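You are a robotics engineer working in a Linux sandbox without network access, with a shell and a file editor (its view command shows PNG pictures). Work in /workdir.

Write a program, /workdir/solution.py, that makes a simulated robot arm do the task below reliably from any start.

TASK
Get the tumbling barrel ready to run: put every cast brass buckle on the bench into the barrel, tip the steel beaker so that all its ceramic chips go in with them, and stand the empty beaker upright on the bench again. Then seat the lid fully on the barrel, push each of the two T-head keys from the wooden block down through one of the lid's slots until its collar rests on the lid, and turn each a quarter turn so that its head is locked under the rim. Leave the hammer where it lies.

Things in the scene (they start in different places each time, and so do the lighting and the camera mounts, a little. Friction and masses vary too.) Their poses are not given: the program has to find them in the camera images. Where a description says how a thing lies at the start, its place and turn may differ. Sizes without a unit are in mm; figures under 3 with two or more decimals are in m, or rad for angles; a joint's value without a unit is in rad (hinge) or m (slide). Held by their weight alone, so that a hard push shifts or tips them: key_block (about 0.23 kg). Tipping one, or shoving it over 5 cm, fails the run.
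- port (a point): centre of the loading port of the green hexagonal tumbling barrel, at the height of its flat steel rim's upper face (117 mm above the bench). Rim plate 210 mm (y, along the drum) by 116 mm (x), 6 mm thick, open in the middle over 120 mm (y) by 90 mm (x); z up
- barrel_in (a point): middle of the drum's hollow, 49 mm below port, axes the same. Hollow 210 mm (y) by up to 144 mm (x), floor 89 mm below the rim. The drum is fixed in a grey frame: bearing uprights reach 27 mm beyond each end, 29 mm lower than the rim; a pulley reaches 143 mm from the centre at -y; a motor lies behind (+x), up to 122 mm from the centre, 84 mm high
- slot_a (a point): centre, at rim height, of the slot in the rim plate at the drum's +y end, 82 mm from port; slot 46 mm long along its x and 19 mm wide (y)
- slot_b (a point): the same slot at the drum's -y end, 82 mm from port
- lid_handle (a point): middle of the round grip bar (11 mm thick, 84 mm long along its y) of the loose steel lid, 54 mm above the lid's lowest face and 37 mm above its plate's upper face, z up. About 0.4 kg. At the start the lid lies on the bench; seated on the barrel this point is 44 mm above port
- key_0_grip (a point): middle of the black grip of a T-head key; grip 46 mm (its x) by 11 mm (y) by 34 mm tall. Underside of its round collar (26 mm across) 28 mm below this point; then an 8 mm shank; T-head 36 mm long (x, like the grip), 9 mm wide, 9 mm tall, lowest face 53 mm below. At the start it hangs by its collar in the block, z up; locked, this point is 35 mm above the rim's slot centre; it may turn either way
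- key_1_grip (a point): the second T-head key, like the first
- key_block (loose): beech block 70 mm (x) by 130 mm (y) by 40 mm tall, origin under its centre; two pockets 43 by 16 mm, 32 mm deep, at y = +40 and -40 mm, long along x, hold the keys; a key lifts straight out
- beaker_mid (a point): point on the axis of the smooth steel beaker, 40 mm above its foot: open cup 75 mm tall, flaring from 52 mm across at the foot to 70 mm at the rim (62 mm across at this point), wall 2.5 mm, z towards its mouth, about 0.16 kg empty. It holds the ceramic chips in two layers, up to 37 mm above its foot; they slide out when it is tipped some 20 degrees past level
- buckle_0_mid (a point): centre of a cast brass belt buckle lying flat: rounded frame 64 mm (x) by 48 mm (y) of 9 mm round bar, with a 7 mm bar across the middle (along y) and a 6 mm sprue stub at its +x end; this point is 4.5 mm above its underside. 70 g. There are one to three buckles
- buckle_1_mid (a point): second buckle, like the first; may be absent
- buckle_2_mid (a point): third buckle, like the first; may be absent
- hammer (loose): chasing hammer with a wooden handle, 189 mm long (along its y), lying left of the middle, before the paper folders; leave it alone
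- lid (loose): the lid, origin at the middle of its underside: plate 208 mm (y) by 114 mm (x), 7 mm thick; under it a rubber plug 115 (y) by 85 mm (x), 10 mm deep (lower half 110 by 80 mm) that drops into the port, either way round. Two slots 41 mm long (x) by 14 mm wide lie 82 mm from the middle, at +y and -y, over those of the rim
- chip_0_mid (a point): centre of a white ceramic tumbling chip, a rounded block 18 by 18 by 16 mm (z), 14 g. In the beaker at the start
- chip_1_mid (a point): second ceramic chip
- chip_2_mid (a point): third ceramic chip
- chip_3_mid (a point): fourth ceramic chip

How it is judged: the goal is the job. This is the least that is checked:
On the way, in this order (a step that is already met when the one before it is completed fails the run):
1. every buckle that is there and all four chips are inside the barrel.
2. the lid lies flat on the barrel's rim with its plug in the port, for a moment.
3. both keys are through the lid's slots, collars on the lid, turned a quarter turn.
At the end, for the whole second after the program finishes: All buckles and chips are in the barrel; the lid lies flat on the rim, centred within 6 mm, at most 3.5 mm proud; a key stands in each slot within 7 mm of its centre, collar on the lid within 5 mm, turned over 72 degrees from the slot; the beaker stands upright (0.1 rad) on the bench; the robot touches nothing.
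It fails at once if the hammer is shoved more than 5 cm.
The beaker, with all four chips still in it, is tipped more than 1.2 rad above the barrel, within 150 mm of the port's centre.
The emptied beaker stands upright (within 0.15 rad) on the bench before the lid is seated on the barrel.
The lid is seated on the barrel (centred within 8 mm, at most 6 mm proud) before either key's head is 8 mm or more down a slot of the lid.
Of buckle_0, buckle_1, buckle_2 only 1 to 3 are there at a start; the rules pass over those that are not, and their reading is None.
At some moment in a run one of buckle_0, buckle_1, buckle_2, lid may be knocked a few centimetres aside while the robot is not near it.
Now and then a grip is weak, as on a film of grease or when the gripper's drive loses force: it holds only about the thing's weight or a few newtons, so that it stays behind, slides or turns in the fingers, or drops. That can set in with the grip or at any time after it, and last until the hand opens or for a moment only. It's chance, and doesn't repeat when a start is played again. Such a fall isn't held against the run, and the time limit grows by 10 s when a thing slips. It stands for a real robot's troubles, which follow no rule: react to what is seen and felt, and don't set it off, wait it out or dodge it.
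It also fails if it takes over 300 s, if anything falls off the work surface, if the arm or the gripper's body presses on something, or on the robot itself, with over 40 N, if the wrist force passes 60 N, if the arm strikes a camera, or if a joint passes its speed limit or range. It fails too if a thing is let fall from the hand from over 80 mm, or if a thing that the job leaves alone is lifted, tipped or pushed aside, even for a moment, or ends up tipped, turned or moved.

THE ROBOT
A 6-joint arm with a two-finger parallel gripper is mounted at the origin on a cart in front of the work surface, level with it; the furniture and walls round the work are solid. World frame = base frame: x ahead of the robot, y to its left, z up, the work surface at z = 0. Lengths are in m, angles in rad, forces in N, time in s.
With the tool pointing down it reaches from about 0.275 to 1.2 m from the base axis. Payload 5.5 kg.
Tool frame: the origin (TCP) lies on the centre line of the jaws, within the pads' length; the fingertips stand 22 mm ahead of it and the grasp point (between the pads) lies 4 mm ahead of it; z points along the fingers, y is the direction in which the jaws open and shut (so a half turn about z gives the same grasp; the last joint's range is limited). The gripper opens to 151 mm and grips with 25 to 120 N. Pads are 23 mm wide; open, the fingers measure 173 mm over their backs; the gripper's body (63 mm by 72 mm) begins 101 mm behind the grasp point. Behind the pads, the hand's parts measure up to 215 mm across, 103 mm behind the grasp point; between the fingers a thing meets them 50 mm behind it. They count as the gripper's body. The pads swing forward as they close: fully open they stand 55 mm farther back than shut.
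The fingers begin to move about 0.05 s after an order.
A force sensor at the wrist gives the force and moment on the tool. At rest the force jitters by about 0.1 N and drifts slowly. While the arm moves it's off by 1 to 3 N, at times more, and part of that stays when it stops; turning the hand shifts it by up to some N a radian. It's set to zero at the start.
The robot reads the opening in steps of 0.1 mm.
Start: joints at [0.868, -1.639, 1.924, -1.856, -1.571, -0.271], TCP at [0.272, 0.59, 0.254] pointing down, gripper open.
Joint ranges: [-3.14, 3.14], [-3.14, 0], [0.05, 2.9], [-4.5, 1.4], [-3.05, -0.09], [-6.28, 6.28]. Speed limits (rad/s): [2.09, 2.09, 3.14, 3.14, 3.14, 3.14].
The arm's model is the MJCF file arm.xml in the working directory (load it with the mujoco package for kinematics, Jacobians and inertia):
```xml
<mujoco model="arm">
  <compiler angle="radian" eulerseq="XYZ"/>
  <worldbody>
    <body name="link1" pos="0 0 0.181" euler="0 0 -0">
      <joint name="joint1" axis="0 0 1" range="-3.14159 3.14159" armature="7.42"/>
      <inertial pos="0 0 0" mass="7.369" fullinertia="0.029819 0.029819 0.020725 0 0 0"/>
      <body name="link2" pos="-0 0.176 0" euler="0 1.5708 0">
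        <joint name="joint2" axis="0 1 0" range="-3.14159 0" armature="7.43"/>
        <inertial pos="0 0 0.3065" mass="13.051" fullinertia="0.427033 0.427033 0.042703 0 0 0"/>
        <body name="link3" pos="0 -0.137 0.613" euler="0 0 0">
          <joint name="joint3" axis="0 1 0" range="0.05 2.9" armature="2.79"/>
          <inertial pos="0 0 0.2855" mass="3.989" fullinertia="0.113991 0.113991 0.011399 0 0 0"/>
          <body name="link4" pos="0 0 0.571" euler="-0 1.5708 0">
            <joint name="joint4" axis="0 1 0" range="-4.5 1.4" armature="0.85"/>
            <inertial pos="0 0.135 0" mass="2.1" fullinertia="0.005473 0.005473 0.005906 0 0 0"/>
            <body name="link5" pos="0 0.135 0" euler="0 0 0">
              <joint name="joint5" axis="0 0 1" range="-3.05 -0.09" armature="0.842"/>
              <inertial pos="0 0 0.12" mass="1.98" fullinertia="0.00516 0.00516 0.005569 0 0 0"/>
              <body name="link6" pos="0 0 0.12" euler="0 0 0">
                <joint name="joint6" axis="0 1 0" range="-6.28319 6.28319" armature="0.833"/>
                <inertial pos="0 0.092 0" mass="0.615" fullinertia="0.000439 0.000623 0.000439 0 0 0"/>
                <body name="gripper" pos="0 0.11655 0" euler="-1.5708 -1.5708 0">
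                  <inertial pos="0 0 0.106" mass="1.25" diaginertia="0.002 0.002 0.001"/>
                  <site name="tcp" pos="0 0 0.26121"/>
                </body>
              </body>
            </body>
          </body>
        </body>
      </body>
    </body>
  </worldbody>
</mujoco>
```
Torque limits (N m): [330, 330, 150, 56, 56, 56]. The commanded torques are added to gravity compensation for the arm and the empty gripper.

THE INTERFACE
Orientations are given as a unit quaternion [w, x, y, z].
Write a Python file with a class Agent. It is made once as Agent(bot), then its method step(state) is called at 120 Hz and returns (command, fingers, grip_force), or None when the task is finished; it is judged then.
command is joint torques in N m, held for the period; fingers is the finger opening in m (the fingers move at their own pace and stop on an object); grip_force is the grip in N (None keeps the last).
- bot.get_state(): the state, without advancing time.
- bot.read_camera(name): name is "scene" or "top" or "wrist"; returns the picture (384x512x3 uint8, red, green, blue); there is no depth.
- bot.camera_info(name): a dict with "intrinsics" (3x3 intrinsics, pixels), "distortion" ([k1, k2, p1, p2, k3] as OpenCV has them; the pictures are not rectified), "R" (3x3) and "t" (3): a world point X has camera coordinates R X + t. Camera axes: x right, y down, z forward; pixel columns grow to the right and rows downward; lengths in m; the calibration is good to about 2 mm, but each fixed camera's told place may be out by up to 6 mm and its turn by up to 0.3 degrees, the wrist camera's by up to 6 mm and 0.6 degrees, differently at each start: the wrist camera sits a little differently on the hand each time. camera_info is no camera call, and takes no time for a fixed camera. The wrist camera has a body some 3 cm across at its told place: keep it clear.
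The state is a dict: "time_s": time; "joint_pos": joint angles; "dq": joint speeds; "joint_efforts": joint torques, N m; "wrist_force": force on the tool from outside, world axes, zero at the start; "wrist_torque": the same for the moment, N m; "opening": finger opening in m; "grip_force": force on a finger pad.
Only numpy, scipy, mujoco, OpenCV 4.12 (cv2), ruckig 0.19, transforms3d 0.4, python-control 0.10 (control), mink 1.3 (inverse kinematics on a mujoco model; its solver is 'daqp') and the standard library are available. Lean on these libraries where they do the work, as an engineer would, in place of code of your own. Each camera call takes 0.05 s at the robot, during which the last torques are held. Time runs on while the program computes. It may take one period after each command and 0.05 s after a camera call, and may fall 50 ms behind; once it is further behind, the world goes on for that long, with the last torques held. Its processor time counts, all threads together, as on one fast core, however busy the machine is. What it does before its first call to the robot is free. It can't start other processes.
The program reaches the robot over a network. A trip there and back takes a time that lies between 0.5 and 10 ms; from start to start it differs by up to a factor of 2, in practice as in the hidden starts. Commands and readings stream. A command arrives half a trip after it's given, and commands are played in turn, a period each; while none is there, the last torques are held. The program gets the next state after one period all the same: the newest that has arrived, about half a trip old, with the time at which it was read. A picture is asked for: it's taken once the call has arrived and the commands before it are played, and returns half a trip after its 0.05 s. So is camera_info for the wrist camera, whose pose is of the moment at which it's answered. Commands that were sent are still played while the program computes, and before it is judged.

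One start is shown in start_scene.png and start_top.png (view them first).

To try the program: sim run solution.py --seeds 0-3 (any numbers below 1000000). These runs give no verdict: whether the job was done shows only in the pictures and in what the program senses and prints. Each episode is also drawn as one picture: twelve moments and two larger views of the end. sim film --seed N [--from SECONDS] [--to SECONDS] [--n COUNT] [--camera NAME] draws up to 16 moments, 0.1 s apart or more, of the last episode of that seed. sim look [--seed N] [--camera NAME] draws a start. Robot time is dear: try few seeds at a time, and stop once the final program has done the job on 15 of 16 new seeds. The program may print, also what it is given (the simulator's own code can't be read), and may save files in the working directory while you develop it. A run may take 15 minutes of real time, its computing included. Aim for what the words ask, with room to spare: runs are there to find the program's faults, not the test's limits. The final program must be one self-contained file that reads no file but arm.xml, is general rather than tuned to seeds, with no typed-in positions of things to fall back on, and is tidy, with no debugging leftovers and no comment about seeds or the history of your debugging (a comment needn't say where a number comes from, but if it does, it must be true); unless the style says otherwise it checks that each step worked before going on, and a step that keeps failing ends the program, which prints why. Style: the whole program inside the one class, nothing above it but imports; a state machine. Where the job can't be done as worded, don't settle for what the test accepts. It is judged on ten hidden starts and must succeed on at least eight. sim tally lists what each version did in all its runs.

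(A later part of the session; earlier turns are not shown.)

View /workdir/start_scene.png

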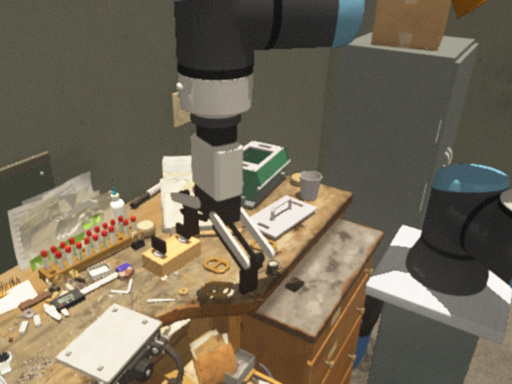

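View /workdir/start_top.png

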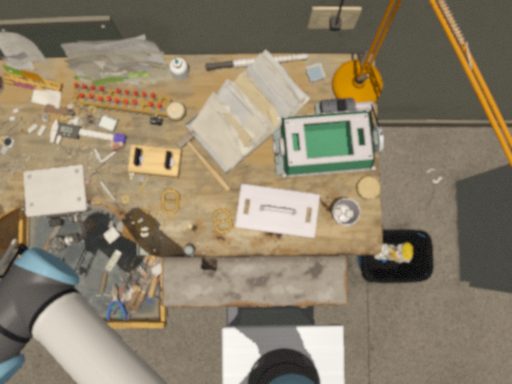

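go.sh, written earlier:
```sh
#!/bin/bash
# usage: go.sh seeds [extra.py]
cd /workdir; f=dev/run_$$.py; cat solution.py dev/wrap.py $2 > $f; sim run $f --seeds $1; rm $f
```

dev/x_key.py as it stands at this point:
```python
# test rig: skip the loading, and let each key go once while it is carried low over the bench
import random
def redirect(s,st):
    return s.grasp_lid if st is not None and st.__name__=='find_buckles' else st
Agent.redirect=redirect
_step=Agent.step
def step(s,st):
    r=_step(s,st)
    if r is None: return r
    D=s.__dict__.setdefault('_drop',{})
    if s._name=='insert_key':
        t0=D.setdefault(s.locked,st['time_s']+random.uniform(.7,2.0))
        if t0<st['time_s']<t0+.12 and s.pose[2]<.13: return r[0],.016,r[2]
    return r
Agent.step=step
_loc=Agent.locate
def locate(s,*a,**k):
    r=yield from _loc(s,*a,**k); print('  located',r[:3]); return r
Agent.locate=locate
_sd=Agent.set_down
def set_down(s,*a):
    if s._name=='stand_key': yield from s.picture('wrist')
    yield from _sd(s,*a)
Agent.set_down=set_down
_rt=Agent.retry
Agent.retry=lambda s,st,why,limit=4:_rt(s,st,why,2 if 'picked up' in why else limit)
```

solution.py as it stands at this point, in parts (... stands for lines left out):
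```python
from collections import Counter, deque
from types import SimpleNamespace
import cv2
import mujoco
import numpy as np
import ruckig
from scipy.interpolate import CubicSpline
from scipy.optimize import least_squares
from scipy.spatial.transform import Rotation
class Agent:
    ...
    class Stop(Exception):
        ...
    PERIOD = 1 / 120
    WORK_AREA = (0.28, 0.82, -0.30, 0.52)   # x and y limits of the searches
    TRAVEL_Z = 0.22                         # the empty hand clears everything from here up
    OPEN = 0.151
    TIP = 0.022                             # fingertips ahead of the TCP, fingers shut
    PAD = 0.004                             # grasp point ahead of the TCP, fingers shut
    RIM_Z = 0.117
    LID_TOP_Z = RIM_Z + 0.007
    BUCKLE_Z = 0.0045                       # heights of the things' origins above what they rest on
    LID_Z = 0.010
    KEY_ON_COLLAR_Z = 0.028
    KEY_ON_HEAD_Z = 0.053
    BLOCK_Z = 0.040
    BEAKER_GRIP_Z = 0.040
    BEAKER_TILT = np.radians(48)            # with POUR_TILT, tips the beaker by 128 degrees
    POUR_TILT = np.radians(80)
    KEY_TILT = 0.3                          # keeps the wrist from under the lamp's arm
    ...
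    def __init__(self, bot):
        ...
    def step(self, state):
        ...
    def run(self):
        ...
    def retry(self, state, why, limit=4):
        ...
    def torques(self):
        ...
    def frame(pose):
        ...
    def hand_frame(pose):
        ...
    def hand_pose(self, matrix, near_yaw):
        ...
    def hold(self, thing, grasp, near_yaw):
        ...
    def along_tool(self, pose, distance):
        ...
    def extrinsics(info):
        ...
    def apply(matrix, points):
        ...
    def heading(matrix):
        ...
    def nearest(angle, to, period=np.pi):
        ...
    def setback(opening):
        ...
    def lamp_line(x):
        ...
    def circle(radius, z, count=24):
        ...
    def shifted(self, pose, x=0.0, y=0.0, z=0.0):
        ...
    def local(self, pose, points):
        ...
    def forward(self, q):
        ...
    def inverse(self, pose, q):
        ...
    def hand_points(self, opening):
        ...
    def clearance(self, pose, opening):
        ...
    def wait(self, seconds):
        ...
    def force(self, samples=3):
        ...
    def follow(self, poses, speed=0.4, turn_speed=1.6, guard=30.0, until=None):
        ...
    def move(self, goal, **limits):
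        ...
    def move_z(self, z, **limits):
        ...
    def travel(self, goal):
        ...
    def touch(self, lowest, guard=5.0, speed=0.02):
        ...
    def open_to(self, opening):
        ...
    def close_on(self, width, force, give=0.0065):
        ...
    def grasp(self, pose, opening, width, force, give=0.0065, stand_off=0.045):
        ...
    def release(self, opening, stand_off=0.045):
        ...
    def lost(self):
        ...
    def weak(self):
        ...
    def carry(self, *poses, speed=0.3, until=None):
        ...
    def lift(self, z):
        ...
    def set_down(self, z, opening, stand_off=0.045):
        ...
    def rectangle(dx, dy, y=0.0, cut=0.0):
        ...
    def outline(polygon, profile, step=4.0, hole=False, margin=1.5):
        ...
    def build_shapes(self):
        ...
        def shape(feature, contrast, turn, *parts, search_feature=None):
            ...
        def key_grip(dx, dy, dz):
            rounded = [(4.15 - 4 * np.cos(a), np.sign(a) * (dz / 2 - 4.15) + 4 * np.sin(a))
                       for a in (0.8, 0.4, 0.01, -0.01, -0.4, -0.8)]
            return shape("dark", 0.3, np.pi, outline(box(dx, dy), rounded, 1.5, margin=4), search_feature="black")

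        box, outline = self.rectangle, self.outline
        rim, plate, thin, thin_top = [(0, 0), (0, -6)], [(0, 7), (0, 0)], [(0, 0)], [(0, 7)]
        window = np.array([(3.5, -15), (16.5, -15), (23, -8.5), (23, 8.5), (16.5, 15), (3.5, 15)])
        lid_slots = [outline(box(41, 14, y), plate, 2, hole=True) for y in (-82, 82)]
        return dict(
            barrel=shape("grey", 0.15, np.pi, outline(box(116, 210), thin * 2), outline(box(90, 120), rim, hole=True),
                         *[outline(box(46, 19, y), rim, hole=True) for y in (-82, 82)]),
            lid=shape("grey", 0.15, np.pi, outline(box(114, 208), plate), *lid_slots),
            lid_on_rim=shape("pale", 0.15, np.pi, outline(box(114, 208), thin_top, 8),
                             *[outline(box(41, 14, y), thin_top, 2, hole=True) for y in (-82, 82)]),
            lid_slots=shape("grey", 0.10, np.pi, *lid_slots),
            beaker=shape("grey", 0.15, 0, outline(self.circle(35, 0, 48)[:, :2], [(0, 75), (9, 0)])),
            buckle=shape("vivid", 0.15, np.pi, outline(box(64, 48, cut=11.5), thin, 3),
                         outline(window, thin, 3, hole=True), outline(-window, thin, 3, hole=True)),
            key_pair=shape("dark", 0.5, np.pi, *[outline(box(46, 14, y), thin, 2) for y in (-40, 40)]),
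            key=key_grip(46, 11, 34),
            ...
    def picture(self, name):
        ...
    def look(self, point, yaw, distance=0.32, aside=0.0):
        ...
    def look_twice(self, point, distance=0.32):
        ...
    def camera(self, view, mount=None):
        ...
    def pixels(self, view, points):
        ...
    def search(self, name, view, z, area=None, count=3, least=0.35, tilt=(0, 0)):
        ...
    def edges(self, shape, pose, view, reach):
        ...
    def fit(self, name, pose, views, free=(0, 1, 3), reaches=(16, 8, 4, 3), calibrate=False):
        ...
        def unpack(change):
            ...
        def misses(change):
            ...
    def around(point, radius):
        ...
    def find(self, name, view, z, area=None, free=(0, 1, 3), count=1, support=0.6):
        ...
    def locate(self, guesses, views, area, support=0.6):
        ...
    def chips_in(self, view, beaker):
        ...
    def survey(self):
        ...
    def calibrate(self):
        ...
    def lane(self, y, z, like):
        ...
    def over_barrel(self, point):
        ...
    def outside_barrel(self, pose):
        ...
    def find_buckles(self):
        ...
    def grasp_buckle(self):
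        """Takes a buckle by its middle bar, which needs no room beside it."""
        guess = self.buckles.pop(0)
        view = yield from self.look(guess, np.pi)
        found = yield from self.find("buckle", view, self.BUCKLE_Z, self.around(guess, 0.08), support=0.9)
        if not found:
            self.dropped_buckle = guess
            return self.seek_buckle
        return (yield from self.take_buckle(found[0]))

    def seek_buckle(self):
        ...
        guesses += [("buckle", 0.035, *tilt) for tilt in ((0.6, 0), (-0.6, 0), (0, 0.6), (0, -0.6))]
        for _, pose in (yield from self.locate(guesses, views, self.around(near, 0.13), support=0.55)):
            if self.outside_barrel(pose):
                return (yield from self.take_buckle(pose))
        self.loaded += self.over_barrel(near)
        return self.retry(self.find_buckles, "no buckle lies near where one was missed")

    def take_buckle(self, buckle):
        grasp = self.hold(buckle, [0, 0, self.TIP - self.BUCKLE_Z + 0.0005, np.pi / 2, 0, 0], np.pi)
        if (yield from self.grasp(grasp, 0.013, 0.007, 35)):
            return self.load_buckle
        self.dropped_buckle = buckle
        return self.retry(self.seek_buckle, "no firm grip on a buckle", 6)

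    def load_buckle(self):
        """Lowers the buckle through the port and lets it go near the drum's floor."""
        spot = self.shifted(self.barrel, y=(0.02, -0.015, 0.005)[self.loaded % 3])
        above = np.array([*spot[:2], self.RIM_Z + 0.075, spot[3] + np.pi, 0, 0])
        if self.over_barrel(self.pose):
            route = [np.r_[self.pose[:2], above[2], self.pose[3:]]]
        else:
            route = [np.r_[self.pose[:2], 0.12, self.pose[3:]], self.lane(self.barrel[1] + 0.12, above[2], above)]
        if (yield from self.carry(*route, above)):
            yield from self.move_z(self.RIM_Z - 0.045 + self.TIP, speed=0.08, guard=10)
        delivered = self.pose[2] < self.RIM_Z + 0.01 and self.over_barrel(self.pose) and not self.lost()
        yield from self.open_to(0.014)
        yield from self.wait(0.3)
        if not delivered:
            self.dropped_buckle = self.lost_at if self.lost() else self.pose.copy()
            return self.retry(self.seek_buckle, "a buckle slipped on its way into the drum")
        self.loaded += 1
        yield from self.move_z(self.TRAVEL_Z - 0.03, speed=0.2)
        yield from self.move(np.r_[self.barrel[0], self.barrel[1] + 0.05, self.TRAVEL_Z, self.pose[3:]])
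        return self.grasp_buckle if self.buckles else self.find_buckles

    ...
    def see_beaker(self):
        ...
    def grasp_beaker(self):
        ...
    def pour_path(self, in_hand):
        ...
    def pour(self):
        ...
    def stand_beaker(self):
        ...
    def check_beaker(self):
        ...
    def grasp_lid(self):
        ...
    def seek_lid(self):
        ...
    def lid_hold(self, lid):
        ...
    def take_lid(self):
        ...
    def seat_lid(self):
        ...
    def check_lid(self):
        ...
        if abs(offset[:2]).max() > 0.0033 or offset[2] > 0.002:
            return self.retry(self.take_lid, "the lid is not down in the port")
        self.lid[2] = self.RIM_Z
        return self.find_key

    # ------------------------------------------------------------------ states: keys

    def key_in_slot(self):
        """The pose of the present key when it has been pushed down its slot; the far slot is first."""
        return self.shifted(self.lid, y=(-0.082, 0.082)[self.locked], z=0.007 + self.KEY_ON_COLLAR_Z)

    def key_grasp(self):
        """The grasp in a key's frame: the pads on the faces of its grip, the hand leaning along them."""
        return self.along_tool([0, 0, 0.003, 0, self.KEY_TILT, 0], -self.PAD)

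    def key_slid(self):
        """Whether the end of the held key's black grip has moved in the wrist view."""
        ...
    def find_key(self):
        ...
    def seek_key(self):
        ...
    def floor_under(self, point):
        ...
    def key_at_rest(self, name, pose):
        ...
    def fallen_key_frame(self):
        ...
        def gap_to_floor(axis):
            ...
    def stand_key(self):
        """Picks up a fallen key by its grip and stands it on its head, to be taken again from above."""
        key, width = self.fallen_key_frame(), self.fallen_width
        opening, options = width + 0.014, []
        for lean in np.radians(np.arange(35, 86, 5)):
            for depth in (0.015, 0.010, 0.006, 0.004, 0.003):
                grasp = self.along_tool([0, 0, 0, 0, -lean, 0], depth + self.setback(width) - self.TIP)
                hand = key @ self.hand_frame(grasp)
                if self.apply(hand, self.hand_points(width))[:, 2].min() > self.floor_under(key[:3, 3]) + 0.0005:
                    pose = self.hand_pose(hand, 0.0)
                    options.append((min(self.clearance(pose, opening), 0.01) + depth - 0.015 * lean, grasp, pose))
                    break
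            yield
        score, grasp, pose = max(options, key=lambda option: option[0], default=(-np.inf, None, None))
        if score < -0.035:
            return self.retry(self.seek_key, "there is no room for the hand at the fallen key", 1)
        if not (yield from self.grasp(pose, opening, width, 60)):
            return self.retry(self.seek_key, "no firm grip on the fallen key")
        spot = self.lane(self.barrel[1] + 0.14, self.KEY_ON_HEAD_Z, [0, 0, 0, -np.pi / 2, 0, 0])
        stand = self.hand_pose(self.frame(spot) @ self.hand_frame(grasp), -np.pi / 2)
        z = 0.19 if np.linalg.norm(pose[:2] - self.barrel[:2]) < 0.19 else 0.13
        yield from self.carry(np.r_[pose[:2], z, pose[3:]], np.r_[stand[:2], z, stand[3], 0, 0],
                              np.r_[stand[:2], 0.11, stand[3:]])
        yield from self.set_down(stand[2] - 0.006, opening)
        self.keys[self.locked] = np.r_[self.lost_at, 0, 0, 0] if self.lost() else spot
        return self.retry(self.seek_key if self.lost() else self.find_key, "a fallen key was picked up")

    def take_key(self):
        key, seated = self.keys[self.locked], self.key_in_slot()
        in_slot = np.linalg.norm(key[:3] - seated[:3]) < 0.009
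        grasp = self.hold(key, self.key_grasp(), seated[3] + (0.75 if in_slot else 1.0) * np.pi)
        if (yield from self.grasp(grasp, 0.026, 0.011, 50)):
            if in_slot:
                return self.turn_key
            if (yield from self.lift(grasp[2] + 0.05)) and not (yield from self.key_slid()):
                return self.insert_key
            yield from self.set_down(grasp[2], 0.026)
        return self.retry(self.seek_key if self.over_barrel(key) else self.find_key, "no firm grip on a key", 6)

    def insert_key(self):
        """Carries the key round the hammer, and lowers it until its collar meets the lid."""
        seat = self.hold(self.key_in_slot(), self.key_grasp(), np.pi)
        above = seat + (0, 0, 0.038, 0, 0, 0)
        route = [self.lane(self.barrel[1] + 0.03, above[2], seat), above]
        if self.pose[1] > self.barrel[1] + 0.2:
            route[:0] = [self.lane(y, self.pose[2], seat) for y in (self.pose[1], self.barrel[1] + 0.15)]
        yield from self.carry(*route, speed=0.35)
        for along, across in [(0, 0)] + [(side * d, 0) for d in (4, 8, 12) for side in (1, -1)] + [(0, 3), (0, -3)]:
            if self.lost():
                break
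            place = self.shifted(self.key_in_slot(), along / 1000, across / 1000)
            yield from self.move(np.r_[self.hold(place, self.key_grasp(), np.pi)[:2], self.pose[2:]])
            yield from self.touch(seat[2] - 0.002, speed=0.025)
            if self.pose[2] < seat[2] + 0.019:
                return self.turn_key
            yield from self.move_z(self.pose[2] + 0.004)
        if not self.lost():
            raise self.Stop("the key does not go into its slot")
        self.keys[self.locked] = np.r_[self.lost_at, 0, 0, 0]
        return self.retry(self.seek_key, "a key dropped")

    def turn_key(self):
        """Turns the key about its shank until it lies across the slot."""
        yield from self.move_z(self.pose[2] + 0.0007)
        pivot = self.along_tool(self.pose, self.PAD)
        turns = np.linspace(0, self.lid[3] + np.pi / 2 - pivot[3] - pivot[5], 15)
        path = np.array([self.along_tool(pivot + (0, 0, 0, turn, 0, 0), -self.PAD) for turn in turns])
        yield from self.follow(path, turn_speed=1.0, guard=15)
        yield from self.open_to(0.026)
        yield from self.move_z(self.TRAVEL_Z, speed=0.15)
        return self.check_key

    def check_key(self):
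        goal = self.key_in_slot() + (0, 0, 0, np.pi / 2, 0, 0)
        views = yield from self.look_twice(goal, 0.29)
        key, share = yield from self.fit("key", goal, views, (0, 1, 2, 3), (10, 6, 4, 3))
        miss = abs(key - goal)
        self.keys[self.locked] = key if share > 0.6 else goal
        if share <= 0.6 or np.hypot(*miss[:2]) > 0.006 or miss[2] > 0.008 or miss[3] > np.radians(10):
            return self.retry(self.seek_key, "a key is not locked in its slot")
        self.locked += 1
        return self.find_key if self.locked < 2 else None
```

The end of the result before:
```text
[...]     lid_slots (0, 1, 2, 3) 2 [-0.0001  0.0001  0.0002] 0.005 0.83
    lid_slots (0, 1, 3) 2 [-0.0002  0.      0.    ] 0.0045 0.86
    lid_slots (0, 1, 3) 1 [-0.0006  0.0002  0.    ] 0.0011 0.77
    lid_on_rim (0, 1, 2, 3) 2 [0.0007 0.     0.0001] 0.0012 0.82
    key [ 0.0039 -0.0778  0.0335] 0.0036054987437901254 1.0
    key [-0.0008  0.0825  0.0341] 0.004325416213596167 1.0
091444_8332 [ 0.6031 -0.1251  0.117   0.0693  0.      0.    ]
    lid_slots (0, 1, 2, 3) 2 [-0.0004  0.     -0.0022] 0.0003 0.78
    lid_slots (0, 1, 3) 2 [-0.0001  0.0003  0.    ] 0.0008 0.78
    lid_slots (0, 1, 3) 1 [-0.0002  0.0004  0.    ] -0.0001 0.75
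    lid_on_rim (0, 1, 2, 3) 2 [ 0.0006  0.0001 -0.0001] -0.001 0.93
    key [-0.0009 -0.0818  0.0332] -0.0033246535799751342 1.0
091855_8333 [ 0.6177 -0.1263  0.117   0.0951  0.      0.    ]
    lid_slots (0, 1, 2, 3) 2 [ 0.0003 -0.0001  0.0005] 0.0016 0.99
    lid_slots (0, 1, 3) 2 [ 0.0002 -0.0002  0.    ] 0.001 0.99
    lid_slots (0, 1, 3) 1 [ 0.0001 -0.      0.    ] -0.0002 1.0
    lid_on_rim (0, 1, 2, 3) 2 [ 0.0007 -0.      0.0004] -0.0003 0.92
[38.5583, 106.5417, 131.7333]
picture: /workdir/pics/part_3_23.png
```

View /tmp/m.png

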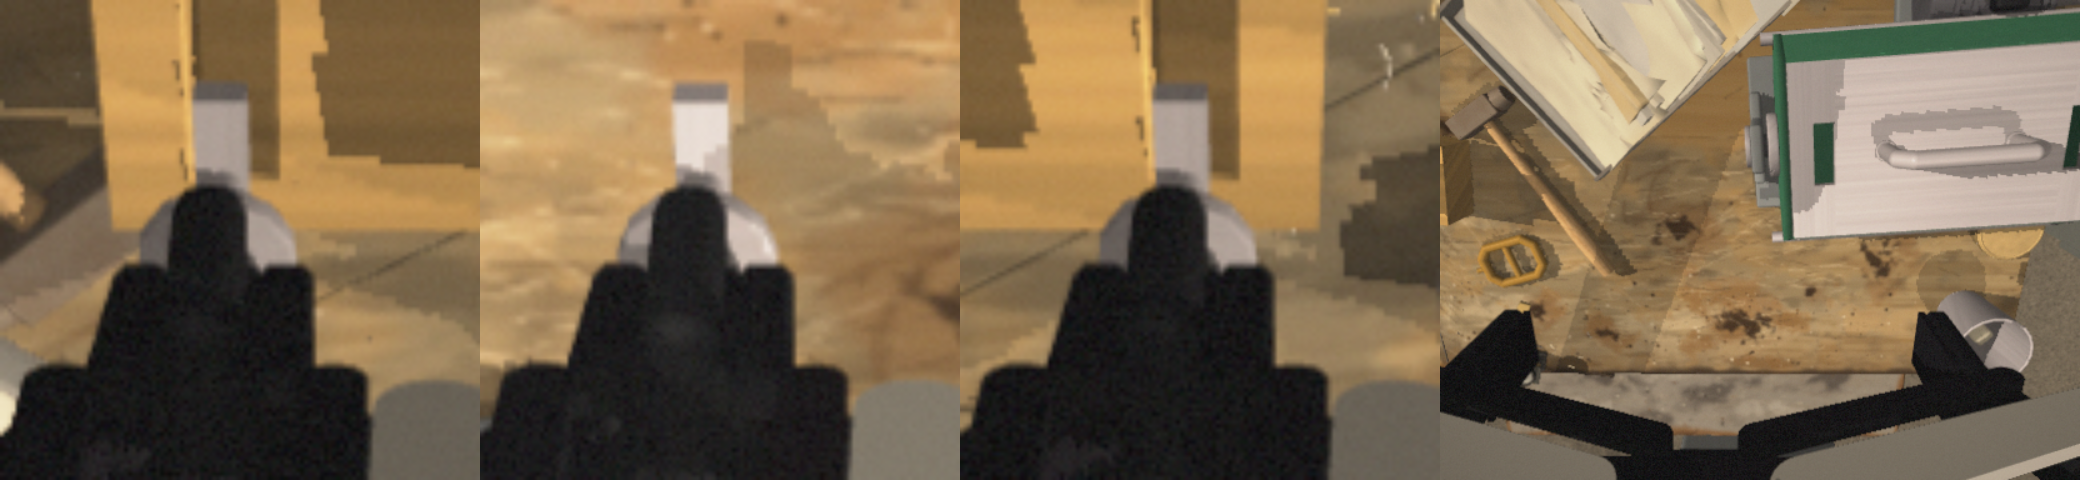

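```bash
cd /workdir; python - <<'E'
exec(open('/workdir/dev/off.py').read())
A,V,D=load('092603_0092');L=D['log'];k=np.where((L[:,0]>108)&(L[:,0]<119))[0]
for i in k:
    if L[i,7]>5 and L[i,7]==L[i-5:i+5,7].max():
        T=A.forward(L[i,23:29]);K=T@np.linalg.inv(A.hand_frame(A.key_grasp()));print(round(L[i,0],2),A.local(A.barrel,K[:3,3]),L[i,14:17],L[i,5:8]-L[i-20,5:8],L[i,8:11]-L[i-20,8:11])
A,V,D=load('092603_0678');L=D['log'];k=np.where((L[:,0]>139)&(L[:,0]<145))[0]
for i in k:
    if L[i,7]-L[i-20,7]>5 and L[i,7]==L[i-5:i+5,7].max():
        T=A.forward(L[i,23:29]);K=T@np.linalg.inv(A.hand_frame(A.key_grasp()));print(round(L[i,0],2),A.local(A.barrel,K[:3,3]))
E
```

View /workdir/pics/part_3_23.png

```text
109.32 [ 0.0005 -0.0818  0.0571] [3.2158 0.3    0.    ] [-3.5751  0.7272 11.4536] [ 0.3295 -0.189   0.0632]
110.12 [ 0.0045 -0.0817  0.0599] [3.2158 0.3    0.    ] [-1.9381  0.7411  8.1268] [ 0.3191 -0.5003  0.0681]
111.18 [-0.0036 -0.0817  0.0571] [3.2158 0.3    0.    ] [-3.4669  0.5063 10.9074] [ 0.3114 -0.3121  0.0805]
112.04 [ 0.0085 -0.0817  0.0601] [3.2158 0.3    0.    ] [-2.5997  0.7181 11.6078] [ 0.3782 -0.6126  0.1111]
113.18 [-0.0074 -0.0817  0.0572] [3.2158 0.3    0.    ] [-1.0468  1.5644 11.0919] [ 0.4366 -1.1996  0.1109]
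114.1 [ 0.0124 -0.0816  0.0602] [3.2158 0.3    0.    ] [-3.6683  1.236  13.1054] [ 0.4979 -0.4571  0.1228]
115.18 [-0.0114 -0.0818  0.0601] [3.2158 0.3    0.    ] [-0.6782  0.8094  8.7053] [ 0.5101 -0.5223  0.1026]
116.16 [ 0.0004 -0.0787  0.0602] [3.2158 0.3    0.    ] [-3.0382  1.2409 12.6128] [ 0.476  -0.3565  0.1368]
118.08 [ 0.0004 -0.0846  0.0353] [3.2158 0.3    0.    ] [-4.8516  3.3455 16.6049] [ 1.0396 -0.5544  0.3118]
142.68 [ 0.0005 -0.082   0.0571]
144.43 [ 0.0044 -0.082   0.0353]
```

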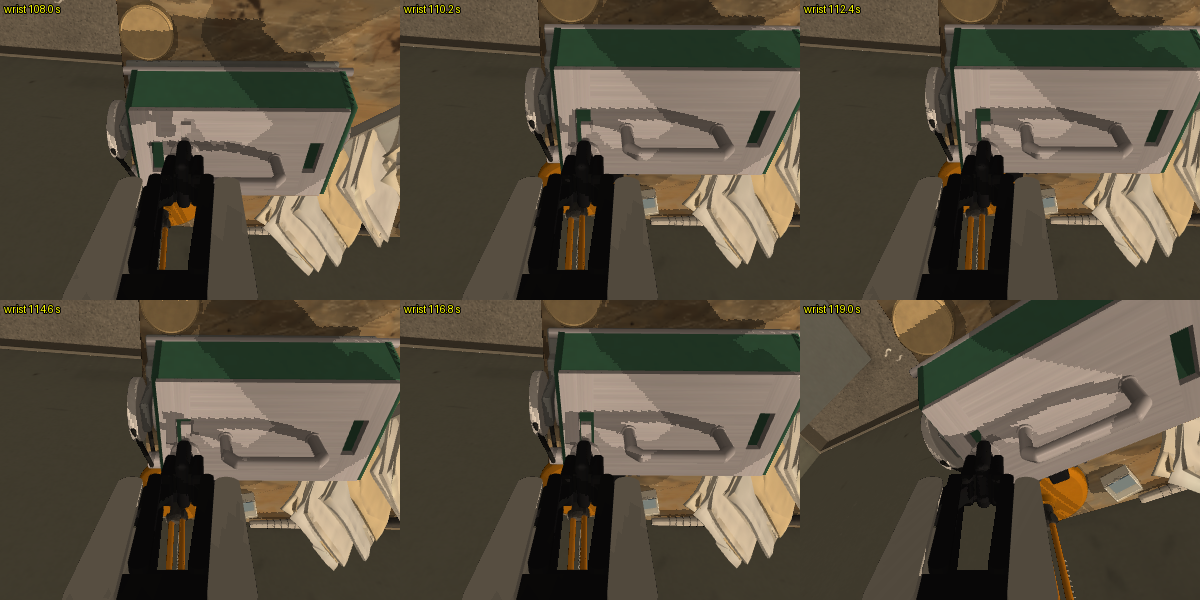

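```bash
cd /workdir; python - <<'E'
exec(open('/workdir/dev/ed.py').read())
R("""            key=key_grip(46, 11, 34),""","""            key_head=shape("grey", 0.15, 0, outline(box(36, 9), [(0, -52), (0, -58)], 1.5)),   # hung from a pinch
            key=key_grip(46, 11, 34),""")
R("""                              np.r_[stand[:2], 0.11, stand[3:]])
""","""                              np.r_[stand[:2], 0.10, stand[3:]])
        if width > 0.02 and not self.lost():
            yield from self.plumb_key(np.linalg.inv(self.hand_frame(grasp)))
""")
R("""    def take_key(self):""",'''    def plumb_key(self, in_hand):
        """Measures how far a key that is pinched by its ends has turned in the fingers, and sets it upright."""
        view = yield from self.picture("wrist")
        view.rows = len(view.image)
        pinch = np.r_[self.apply(view.hand @ in_hand, (0, 0, 0.008)), 0, 0, 0]
        fits = []
        for roll in (0.0, -0.2, -0.4):
            fits.append((yield from self.fit("key_head", pinch + (0, 0, 0, 0, 0, roll), [view], (5,), (10, 5, 3))))
        hanging, share = max(fits, key=lambda fit: fit[1])
        if share > 0.4:
            upright = self.frame(pinch) @ np.linalg.inv(self.frame(hanging)) @ view.hand
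            yield from self.carry(self.hand_pose(upright, self.pose[3]))

    def take_key(self):''')
R("""        spot = self.lane(self.barrel[1] + 0.14, self.KEY_ON_HEAD_Z, [0, 0, 0, -np.pi / 2, 0, 0])
""","""        spot = self.key_stand(-np.pi / 2)
""")
R("""    def key_grasp(self):""",'''    def key_stand(self, yaw):
        """The pose of a key stood on its head, on the bench where the lid lay."""
        return self.lane(self.barrel[1] + 0.14, self.KEY_ON_HEAD_Z, [0, 0, 0, yaw, 0, 0])

    def key_grasp(self):''')
R('''    def key_in_slot(self):
        """The pose of the present key when it has been pushed down its slot; the far slot is first."""
        return self.shifted(self.lid, y=''','''    def key_in_slot(self, plate):
        """The pose of the present key when it is down a slot of the lid or the rim; the far slot is first."""
        return self.shifted(plate, y=''')
R("key, seated = self.keys[self.locked], self.key_in_slot()","key, seated = self.keys[self.locked], self.key_in_slot(self.barrel)")
R("seated[:3]) < 0.009","seated[:3]) < 0.016")
R("""            if in_slot:
                return self.turn_key""","""            if in_slot:
                yield from self.move(self.pose + np.r_[seated[:2] - key[:2], 0.0007, 0, 0, 0], speed=0.02, guard=10)
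                return self.turn_key""")
B("        seat = self.hold(self.key_in_slot(), self.key_grasp(), np.pi)","    def turn_key(self)",'''        seated = self.key_in_slot(self.lid)
        seat = self.hold(seated, self.key_grasp(), np.pi)
        above = seat + (0, 0, 0.038, 0, 0, 0)
        route = [self.lane(self.barrel[1] + 0.03, above[2], seat), above]
        if self.pose[1] > self.barrel[1] + 0.2:
            route[:0] = [self.lane(y, self.pose[2], seat) for y in (self.pose[1], self.barrel[1] + 0.15)]
        yield from self.carry(*route, speed=0.35)
        grid = [(4e-3 * i, 3e-3 * j) for i in range(-3, 4) for j in (0, -1, 1) if abs(i) < 2 or j == 0]
        for along, across in sorted(grid, key=np.linalg.norm):
            if self.lost():
                break
            place = self.hold(self.shifted(seated, along, across), self.key_grasp(), np.pi)
            yield from self.move(np.r_[place[:2], self.pose[2:]])
            yield from self.touch(seat[2] - 0.002, speed=0.025)
            if self.pose[2] < seat[2] + 0.017 and not self.lost():
                yield from self.move_z(self.pose[2] + 0.0007)
                return self.turn_key
            yield from self.move_z(self.pose[2] + 0.007)
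        if not self.lost():
            spot = self.key_stand(0.0)
            stand = self.hold(spot, self.key_grasp(), np.pi)
            yield from self.carry(above, route[-2], np.r_[stand[:2], above[2], stand[3:]])
            yield from self.set_down(stand[2], 0.026)
        if self.lost():
            self.keys[self.locked] = np.r_[self.lost_at, 0, 0, 0]
            return self.retry(self.seek_key, "a key dropped")
        self.keys[self.locked] = spot
        return self.retry(self.find_key if self.locked else self.check_lid, "a key does not go into its slot", 2)

''')
R('''across the slot."""
        yield from self.move_z(self.pose[2] + 0.0007)
''','''across the slot."""
''')
R("goal = self.key_in_slot() +","goal = self.key_in_slot(self.barrel) +")
R("np.hypot(*miss[:2]) > 0.006","np.hypot(*miss[:2]) > 0.0045")
B("    def take_buckle(self, buckle):","    def load_buckle(self)",'''    def take_buckle(self, buckle):
        """Grips the middle bar, which needs no room beside the buckle; or the outside, from straight
        above, if the buckle leans steeply or the bar keeps being missed."""
        axes, misses = self.frame(buckle)[:3, :3], self.tries["no firm grip on a buckle"]
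        level = axes[2, 2] > np.cos(0.45)
        if level and (misses < 2 or misses % 2):
            width, opening = 0.007, 0.013
            grasp = self.hold(buckle, [0, 0, self.TIP - self.BUCKLE_Z + 0.0005, np.pi / 2, 0, 0], np.pi)
        else:
            width, turn = (0.048, 0.0) if level or abs(axes[2, 1]) < abs(axes[2, 0]) else (0.070, np.pi / 2)
            opening, depth = width + 0.012, 0.004 if level else 0.008
            grasp = self.hold(np.r_[buckle[:4], 0, 0], [0, 0, self.TIP - self.setback(width) - depth, turn, 0, 0], np.pi)
        if (yield from self.grasp(grasp, opening, width, 35, give=0.0065 if width < 0.06 else 0.012)):
            return self.load_buckle
        self.dropped_buckle = buckle
        return self.retry(self.seek_buckle, "no firm grip on a buckle", 6)

''')
R('''        """Takes a buckle by its middle bar, which needs no room beside it."""
''','''        """Looks afresh at the next buckle, which may have been moved, and takes it."""
''')
R("""        yield from self.open_to(0.014)
        yield from self.wait(0.3)
""","""        yield from self.open_to(self.held_width + 0.011)
        yield from self.wait(0.2)
""")
R("""        spot = self.shifted(self.barrel, y=(0.02, -0.015, 0.005)[self.loaded % 3])
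""","""        spot = self.shifted(self.barrel, y=(0.02, -0.015, 0.005)[self.loaded % 3] if self.held_width < 0.02 else 0.0)
""")
W()
E
python - <<'E'
exec(open('/workdir/dev/off.py').read())
for tag in ('092603_9409','092603_0092'):
    A,V,D=load(tag)
    for v in [v for v in V if v.st=='stand_key']:
        def pic(n):
            return v;yield
        def carry(p):
            print(v.t,p);return;yield
        A.picture=pic;A.carry=carry;A.pose=A.hand_pose(v.hand,-1.57)
        run(A.plumb_key(np.linalg.inv(A.hand_frame(A.along_tool([0,0,0,0,-np.radians(80),0],.003+A.setback(.046)-.022)))))
E
```

```text
59.1667 [ 0.4427  0.0292  0.1105 -1.5708 -1.3677 -0.    ]
121.1333 [ 0.4427  0.0297  0.1124 -1.5708 -1.244  -0.    ]
149.5 [ 0.4428  0.0292  0.1105 -1.5708 -1.3671 -0.    ]
54.8083 [ 0.4281  0.0311  0.1138 -1.5707 -1.1574 -0.    ]
82.9417 [ 0.4282  0.0305  0.1105 -1.5707 -1.3662 -0.0001]
148.575 [ 0.4281  0.0305  0.1105 -1.5708 -1.3625 -0.    ]
```

```bash
cd /workdir; sed -i '/^_sd=/,$d' dev/x_key.py; cat > dev/x_c.py <<'E'
# test rig: the beaker let go 35 mm up, the lid let go 50 mm up, the second key let go just over the lid
def redirect(s,st):
    return s.grasp_beaker if st is not None and st.__name__=='find_buckles' else st
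Agent.redirect=redirect
_step=Agent.step
def step(s,st):
    r=_step(s,st)
    if r is None: return r
    D=s.__dict__.setdefault('_drop',{});t=st['time_s']
    if s._name=='pour' and s.pose[2]>.065: D.setdefault('b',t)
    if s._name=='take_lid' and s.held_width and s.pose[2]>.09: D.setdefault('l',t)
    if s._name=='insert_key' and s.locked==1 and s.pose[0]>s.barrel[0]-.045 and s.pose[1]<.1: D.setdefault('k',t)
    for k,w,d in (('b',.085,.25),('l',.018,.15),('k',.016,.12)):
        if k in D and t<D[k]+d: return r[0],w,r[2]
    return r
Agent.step=step
_loc=Agent.locate
def locate(s,*a,**k):
    r=yield from _loc(s,*a,**k); print('  located',r[:3]); return r
Agent.locate=locate
E
dev/go.sh 24,25 dev/x_key.py > /tmp/o1 & dev/go.sh 8 dev/x_a.py > /tmp/o2 & dev/go.sh 26 dev/x_c.py > /tmp/o3 & wait; cat /tmp/o1 /tmp/o2 /tmp/o3
```

```text
seed 24: ran (163.11 s)
  peaks (forces smoothed over 0.04 s; joint_speed as a share of its limit): {'wrist_N': 10.84, 'joint_speed': 0.51}
  printed:
    40.1 s: a key dropped; going to seek_key
      located [('key_flat', array([0.4413, 0.1816, 0.0075, 0.0547, 0.    , 0.1707])), ('key_flat', array([ 0.3435,  0.2429,  0.0094, -0.2846,  0.0314, -0.0405]))]
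    59.0 s: a fallen key was picked up; going to find_key
    90.1 s: a key dropped; going to seek_key
      located [('key_flat', array([ 0.4309,  0.2844,  0.0093, -0.1056, -0.0537,  0.2634]))]
    109.9 s: a fallen key was picked up; going to find_key
      located [('key_flat', array([ 0.4392,  0.0903,  0.0066, -0.0015, -0.0062, -0.1767]))]
    138.9 s: a fallen key was picked up; going to find_key
    DONE
    id 093202_8852 survey@0 calibrate@6 grasp_lid@15 take_lid@19 seat_lid@24 check_lid@28 find_key@31 take_key@35 insert_key@38 seek_key@40 stand_key@45 find_key@59 take_key@66 insert_key@71 turn_key@75 check_key@78 find_key@81 take_key@85 insert_key@88 seek_key@90 stand_key@96 find_key@110 seek_key@117 stand_key@124 find_key@139 take_key@146 insert_key@151 turn_key@155 check_key@158
seed 25: ran (148.64 s)
  peaks (forces smoothed over 0.04 s; joint_speed as a share of its limit): {'wrist_N': 12.74, 'joint_speed': 0.57}
  printed:
    40.8 s: a key dropped; going to seek_key
      located [('key_flat', array([ 0.4468,  0.0884,  0.0067, -0.3973,  0.0207, -0.1813]))]
    62.5 s: a fallen key was picked up; going to find_key
    75.2 s: no firm grip on a key; going to find_key
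    102.8 s: a key dropped; going to seek_key
      located [('key_flat', array([ 0.4374,  0.0979,  0.0068, -0.3687,  0.0033, -0.1894]))]
    124.5 s: a fallen key was picked up; going to find_key
    DONE
    id 093202_9138 survey@0 calibrate@6 grasp_lid@15 take_lid@19 seat_lid@24 check_lid@28 find_key@31 take_key@35 insert_key@39 seek_key@41 stand_key@48 find_key@62 take_key@70 find_key@75 take_key@78 insert_key@83 turn_key@87 check_key@90 find_key@93 take_key@97 insert_key@100 seek_key@103 stand_key@110 find_key@124 take_key@132 insert_key@137 turn_key@141 check_key@144
seed 24 drawn, picture: /workdir/pics/film_32_24.png
seed 25 drawn, picture: /workdir/pics/film_32_25.png
2 run
seed 8: ran (220.39 s)
  peaks (forces smoothed over 0.04 s; joint_speed as a share of its limit): {'wrist_N': 14.39, 'joint_speed': 0.61}
  printed:
      located [('buckle', array([0.4309, 0.2093, 0.0032, 0.0282, 0.0118, 0.0126])), ('buckle', array([0.4309, 0.2093, 0.0032, 0.0281, 0.0118, 0.0127]))]
    35.9 s: a buckle slipped on its way into the drum; going to seek_buckle
      located [('buckle', array([ 0.4137,  0.1101,  0.0407, -0.064 , -0.854 ,  0.0017]))]
    49.9 s: no firm grip on a buckle; going to seek_buckle
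      located [('buckle', array([ 0.4135,  0.1099,  0.0407, -0.0671, -0.8518, -0.0025]))]
    95.0 s: the beaker was not seen to be emptied; going to grasp_beaker
    128.3 s: no firm grip on the lid; going to grasp_lid
    144.6 s: the lid is not down in the port; going to take_lid
    162.9 s: no firm grip on a key; going to find_key
    184.3 s: a key is not locked in its slot; going to seek_key
      located [('key', array([ 0.6095, -0.1774,  0.1482,  1.5354, -0.1078, -0.0027])), ('key_on_edge', array([ 0.6658, -0.2067,  0.1589, -1.6443,  0.0187, -0.5816])), ('key_on_edge', array([ 0.667 , -0.2355,  0.0489, -1.5376, -0.1254, -0.5772]))]
    DONE
    id 093201_8683 survey@0 calibrate@6 find_buckles@15 grasp_buckle@20 seek_buckle@22 load_buckle@33 seek_buckle@36 seek_buckle@50 load_buckle@63 find_buckles@69 grasp_beaker@74 pour@84 stand_beaker@88 check_beaker@93 grasp_beaker@95 pour@103 stand_beaker@112 check_beaker@116 grasp_lid@119 take_lid@121 grasp_lid@128 take_lid@132 seat_lid@137 check_lid@141 take_lid@145 seat_lid@149 check_lid@152 find_key@155 take_key@159 find_key@163 take_key@164 insert_key@168 turn_key@178 check_key@181 seek_key@184 take_key@191 turn_key@195 check_key@197 find_key@200 take_key@203 insert_key@207 turn_key@212 check_key@216
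seed 8 drawn, picture: /workdir/pics/film_29_8.png
1 run
seed 26: stopped at 134.52 s: the arm or the gripper's body pressed on something with over 40 N (arm wrist2 on wall_y1_c0) (134.52 s)
  peaks (forces smoothed over 0.04 s; joint_speed as a share of its limit): {'wrist_N': 18.09, 'joint_speed': 0.57}
  printed:
    30.3 s: the beaker was not seen to be emptied; going to grasp_beaker
    62.1 s: no firm grip on the lid; going to grasp_lid
    108.3 s: a key dropped; going to seek_key
      located [('key_on_edge', array([ 0.6821, -0.1201,  0.147 ,  0.1178, -0.    ,  0.0005]))]
    122.6 s: no firm grip on the fallen key; going to seek_key
      located [('key_flat', array([ 0.7099, -0.1274,  0.1372, -1.5476, -0.1739,  0.3559]))]
seed 26 drawn, picture: /workdir/pics/film_30_26.png
1 run
```

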